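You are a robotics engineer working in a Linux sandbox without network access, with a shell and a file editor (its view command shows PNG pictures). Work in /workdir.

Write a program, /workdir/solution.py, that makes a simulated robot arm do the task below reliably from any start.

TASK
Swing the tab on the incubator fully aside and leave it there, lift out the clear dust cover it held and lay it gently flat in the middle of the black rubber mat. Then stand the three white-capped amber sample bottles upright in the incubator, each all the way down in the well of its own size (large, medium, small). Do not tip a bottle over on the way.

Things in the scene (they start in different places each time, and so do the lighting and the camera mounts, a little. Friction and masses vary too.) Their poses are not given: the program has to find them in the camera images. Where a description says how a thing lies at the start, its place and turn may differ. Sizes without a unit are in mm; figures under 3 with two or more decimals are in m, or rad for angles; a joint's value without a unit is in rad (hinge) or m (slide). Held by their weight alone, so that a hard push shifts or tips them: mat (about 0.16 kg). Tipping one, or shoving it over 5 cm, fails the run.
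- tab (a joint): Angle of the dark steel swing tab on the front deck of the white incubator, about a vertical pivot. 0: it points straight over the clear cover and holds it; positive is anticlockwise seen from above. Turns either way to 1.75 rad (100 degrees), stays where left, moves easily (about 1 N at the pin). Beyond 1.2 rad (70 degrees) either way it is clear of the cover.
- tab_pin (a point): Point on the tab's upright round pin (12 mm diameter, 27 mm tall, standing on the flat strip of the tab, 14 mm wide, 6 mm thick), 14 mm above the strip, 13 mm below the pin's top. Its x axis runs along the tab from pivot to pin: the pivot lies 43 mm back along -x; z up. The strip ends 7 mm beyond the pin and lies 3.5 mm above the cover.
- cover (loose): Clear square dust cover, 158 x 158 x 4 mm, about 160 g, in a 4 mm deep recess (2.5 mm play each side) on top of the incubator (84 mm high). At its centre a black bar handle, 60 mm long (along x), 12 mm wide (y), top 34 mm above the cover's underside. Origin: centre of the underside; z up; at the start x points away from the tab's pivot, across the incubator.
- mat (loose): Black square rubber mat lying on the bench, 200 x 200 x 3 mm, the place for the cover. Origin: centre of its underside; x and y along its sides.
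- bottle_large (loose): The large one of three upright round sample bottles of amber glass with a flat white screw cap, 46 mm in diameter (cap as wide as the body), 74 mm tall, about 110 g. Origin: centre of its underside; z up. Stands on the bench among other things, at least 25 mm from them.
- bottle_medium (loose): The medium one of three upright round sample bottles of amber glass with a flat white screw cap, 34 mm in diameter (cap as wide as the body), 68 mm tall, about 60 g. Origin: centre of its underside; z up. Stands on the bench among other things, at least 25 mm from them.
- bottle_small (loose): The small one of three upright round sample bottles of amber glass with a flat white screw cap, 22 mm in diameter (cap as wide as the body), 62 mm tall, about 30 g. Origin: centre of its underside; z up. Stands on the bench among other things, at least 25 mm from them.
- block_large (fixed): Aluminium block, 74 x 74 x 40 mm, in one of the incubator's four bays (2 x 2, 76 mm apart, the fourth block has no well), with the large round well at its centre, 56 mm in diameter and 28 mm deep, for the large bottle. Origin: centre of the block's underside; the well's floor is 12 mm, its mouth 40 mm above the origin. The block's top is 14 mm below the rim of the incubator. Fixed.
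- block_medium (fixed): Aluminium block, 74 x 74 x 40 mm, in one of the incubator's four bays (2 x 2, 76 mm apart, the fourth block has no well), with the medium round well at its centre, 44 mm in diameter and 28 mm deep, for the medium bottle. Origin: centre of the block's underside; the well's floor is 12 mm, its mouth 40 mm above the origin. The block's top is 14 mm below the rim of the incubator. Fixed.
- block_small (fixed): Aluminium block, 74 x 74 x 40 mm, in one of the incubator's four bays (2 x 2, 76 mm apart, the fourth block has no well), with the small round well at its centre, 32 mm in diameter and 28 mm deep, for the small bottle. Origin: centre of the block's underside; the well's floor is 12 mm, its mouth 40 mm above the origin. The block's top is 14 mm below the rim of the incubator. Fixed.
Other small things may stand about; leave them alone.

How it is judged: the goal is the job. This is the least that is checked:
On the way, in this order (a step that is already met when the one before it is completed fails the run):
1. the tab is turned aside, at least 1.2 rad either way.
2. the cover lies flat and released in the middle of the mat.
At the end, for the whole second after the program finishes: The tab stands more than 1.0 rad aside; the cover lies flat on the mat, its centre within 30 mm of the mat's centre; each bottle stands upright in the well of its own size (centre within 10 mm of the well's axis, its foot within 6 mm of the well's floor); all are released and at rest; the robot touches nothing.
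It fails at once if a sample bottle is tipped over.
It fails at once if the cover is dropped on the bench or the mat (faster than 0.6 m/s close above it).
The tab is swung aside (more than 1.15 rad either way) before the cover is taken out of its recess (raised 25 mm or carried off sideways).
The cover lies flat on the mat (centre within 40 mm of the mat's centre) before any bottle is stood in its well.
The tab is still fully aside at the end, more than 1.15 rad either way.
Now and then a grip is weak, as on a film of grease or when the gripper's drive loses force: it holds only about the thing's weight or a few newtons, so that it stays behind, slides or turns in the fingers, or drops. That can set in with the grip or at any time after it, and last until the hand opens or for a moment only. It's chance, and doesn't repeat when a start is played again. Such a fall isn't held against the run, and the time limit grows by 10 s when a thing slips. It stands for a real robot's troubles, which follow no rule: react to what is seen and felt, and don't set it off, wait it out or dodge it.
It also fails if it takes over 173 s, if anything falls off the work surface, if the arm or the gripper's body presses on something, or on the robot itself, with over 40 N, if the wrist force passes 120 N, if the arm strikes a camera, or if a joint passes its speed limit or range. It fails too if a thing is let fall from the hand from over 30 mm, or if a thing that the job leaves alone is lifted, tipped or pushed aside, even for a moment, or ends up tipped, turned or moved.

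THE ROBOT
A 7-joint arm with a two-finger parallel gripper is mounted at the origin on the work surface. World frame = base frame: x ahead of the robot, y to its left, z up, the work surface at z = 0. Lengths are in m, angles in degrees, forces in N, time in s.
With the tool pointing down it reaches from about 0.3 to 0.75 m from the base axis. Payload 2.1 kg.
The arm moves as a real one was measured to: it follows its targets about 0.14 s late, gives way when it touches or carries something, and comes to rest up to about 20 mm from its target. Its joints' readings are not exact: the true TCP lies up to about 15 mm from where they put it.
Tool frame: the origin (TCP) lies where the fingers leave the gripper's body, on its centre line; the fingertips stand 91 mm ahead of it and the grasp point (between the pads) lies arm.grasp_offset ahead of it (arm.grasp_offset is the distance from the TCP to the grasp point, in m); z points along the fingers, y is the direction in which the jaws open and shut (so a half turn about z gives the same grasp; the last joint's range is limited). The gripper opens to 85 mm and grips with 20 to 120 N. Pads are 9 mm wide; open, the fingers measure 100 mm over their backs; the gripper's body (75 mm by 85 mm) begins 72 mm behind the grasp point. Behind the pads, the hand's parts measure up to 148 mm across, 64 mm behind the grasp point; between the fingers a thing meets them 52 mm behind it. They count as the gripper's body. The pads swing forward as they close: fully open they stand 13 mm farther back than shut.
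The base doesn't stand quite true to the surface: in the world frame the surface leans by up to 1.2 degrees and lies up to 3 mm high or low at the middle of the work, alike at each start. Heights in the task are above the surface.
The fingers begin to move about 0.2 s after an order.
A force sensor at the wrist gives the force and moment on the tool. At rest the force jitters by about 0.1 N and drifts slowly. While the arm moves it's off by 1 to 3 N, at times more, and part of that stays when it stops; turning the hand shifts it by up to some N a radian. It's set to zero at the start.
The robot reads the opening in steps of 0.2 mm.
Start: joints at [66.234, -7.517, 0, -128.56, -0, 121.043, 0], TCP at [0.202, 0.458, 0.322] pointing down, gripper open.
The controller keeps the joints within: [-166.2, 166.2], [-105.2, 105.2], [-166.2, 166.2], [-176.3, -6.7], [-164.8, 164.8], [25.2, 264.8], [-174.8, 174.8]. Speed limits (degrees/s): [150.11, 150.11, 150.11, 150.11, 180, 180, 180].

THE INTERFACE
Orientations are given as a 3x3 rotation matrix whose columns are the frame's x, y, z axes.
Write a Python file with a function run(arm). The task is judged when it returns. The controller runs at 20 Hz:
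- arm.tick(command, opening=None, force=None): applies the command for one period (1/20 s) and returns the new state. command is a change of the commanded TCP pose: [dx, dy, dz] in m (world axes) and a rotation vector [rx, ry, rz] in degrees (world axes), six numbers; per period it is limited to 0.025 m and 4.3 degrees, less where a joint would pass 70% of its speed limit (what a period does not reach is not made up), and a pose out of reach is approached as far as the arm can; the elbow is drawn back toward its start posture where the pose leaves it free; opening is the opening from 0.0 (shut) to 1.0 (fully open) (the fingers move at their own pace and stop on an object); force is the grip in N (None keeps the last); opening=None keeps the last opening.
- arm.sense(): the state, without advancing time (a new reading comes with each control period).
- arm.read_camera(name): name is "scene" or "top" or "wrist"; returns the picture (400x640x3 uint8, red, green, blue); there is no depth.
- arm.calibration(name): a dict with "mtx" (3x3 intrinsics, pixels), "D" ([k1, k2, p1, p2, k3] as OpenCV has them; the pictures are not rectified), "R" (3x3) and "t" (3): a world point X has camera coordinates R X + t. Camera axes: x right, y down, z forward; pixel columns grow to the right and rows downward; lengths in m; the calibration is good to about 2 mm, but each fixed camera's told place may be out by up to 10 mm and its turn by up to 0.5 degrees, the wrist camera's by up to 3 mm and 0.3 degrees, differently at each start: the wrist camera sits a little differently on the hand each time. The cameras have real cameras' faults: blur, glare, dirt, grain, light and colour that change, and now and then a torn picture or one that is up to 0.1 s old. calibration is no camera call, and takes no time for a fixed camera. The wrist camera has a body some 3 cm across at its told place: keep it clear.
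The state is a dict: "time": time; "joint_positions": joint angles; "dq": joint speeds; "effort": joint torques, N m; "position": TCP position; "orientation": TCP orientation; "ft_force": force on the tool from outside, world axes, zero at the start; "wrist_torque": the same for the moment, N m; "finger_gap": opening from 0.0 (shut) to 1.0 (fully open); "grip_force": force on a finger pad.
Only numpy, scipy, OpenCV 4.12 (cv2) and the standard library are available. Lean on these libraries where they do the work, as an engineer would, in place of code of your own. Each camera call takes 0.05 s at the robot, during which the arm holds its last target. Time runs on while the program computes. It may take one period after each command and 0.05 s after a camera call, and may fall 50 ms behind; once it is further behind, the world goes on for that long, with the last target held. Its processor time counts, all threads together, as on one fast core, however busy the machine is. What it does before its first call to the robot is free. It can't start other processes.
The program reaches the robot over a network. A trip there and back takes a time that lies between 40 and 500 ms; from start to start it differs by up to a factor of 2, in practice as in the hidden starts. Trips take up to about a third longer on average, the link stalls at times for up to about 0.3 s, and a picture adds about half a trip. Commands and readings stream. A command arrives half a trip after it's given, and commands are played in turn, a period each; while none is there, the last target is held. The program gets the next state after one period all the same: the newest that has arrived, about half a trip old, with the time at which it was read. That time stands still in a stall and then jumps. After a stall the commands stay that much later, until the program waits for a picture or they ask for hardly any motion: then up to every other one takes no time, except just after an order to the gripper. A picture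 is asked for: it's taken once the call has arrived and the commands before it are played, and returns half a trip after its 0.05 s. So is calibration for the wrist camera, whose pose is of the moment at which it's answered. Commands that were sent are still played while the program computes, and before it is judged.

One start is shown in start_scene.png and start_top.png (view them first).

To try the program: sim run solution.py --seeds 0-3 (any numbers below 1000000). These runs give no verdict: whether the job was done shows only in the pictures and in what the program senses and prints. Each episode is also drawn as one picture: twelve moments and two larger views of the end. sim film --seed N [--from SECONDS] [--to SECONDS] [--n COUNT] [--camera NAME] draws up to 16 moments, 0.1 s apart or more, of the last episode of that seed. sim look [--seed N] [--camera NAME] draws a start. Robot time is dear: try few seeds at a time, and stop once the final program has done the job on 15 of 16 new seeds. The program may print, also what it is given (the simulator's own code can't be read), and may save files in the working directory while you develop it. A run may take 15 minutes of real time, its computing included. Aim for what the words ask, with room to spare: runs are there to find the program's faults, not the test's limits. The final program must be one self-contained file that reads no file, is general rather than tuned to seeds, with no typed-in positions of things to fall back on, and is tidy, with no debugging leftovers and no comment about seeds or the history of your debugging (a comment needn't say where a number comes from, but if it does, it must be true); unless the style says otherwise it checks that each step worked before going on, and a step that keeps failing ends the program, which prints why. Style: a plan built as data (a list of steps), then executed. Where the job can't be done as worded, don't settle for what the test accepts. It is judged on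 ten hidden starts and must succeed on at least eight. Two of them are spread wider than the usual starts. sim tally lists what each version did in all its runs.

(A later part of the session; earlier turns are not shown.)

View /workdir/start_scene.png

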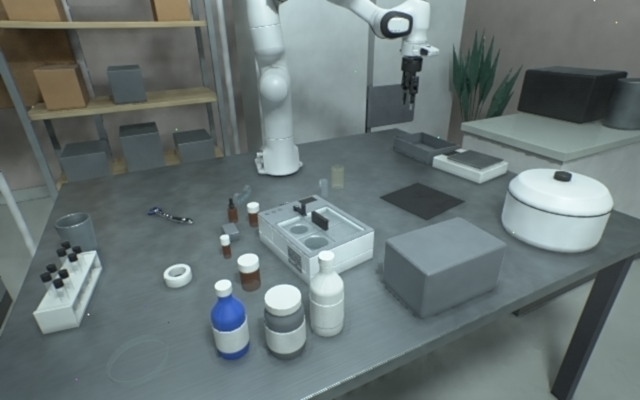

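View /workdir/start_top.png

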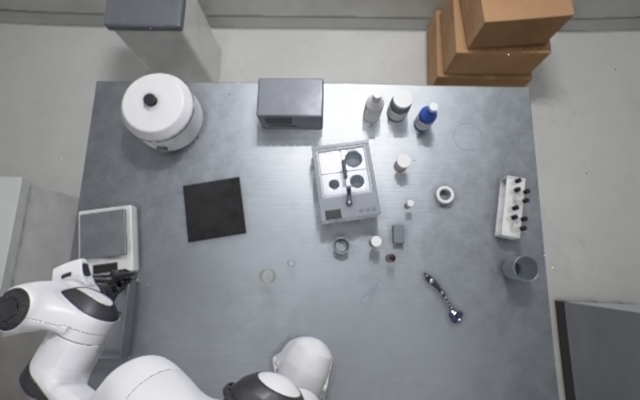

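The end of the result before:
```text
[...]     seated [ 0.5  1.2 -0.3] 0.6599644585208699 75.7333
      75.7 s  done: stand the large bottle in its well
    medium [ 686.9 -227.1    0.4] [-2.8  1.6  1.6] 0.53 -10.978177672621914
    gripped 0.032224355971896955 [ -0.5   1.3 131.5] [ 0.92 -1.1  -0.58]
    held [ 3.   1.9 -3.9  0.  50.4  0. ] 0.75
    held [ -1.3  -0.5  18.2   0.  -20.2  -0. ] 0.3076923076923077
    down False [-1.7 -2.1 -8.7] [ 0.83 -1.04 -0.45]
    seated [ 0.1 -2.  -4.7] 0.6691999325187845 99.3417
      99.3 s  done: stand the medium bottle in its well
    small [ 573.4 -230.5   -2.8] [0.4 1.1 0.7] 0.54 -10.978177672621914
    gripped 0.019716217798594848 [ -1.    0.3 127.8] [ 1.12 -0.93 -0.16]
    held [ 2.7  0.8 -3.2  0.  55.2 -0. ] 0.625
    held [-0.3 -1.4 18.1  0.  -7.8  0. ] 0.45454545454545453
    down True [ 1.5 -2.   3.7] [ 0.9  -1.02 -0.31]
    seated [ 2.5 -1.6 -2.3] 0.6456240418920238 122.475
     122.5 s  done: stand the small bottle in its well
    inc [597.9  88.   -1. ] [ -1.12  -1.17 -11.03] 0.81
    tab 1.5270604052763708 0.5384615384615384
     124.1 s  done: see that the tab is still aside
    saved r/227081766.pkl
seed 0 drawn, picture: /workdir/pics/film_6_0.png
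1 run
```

View /workdir/pics/film_6_0.png

```bash
cd /workdir; cat > show.py <<'E'
import sys,pickle,cv2,numpy as np
pics,log=pickle.load(open(sys.argv[1],'rb'))
idx=[int(a) for a in sys.argv[2:]] or range(len(pics))
ims=[]
for i in idx:
    im=pics[i][1].copy()
    if len(idx)>9: im=np.ascontiguousarray(im[:330,120:500])
    cv2.putText(im,f'{i} t={pics[i][5]:.1f}',(5,20),0,0.6,(255,0,0),2); ims.append(im)
n=5 if len(idx)>9 else 3
while len(ims)%n: ims.append(0*ims[0])
cv2.imwrite('m.png',np.vstack([np.hstack(ims[i:i+n]) for i in range(0,len(ims),n)])[...,::-1])
E
python show.py r/227081766.pkl
```

View /workdir/m.png

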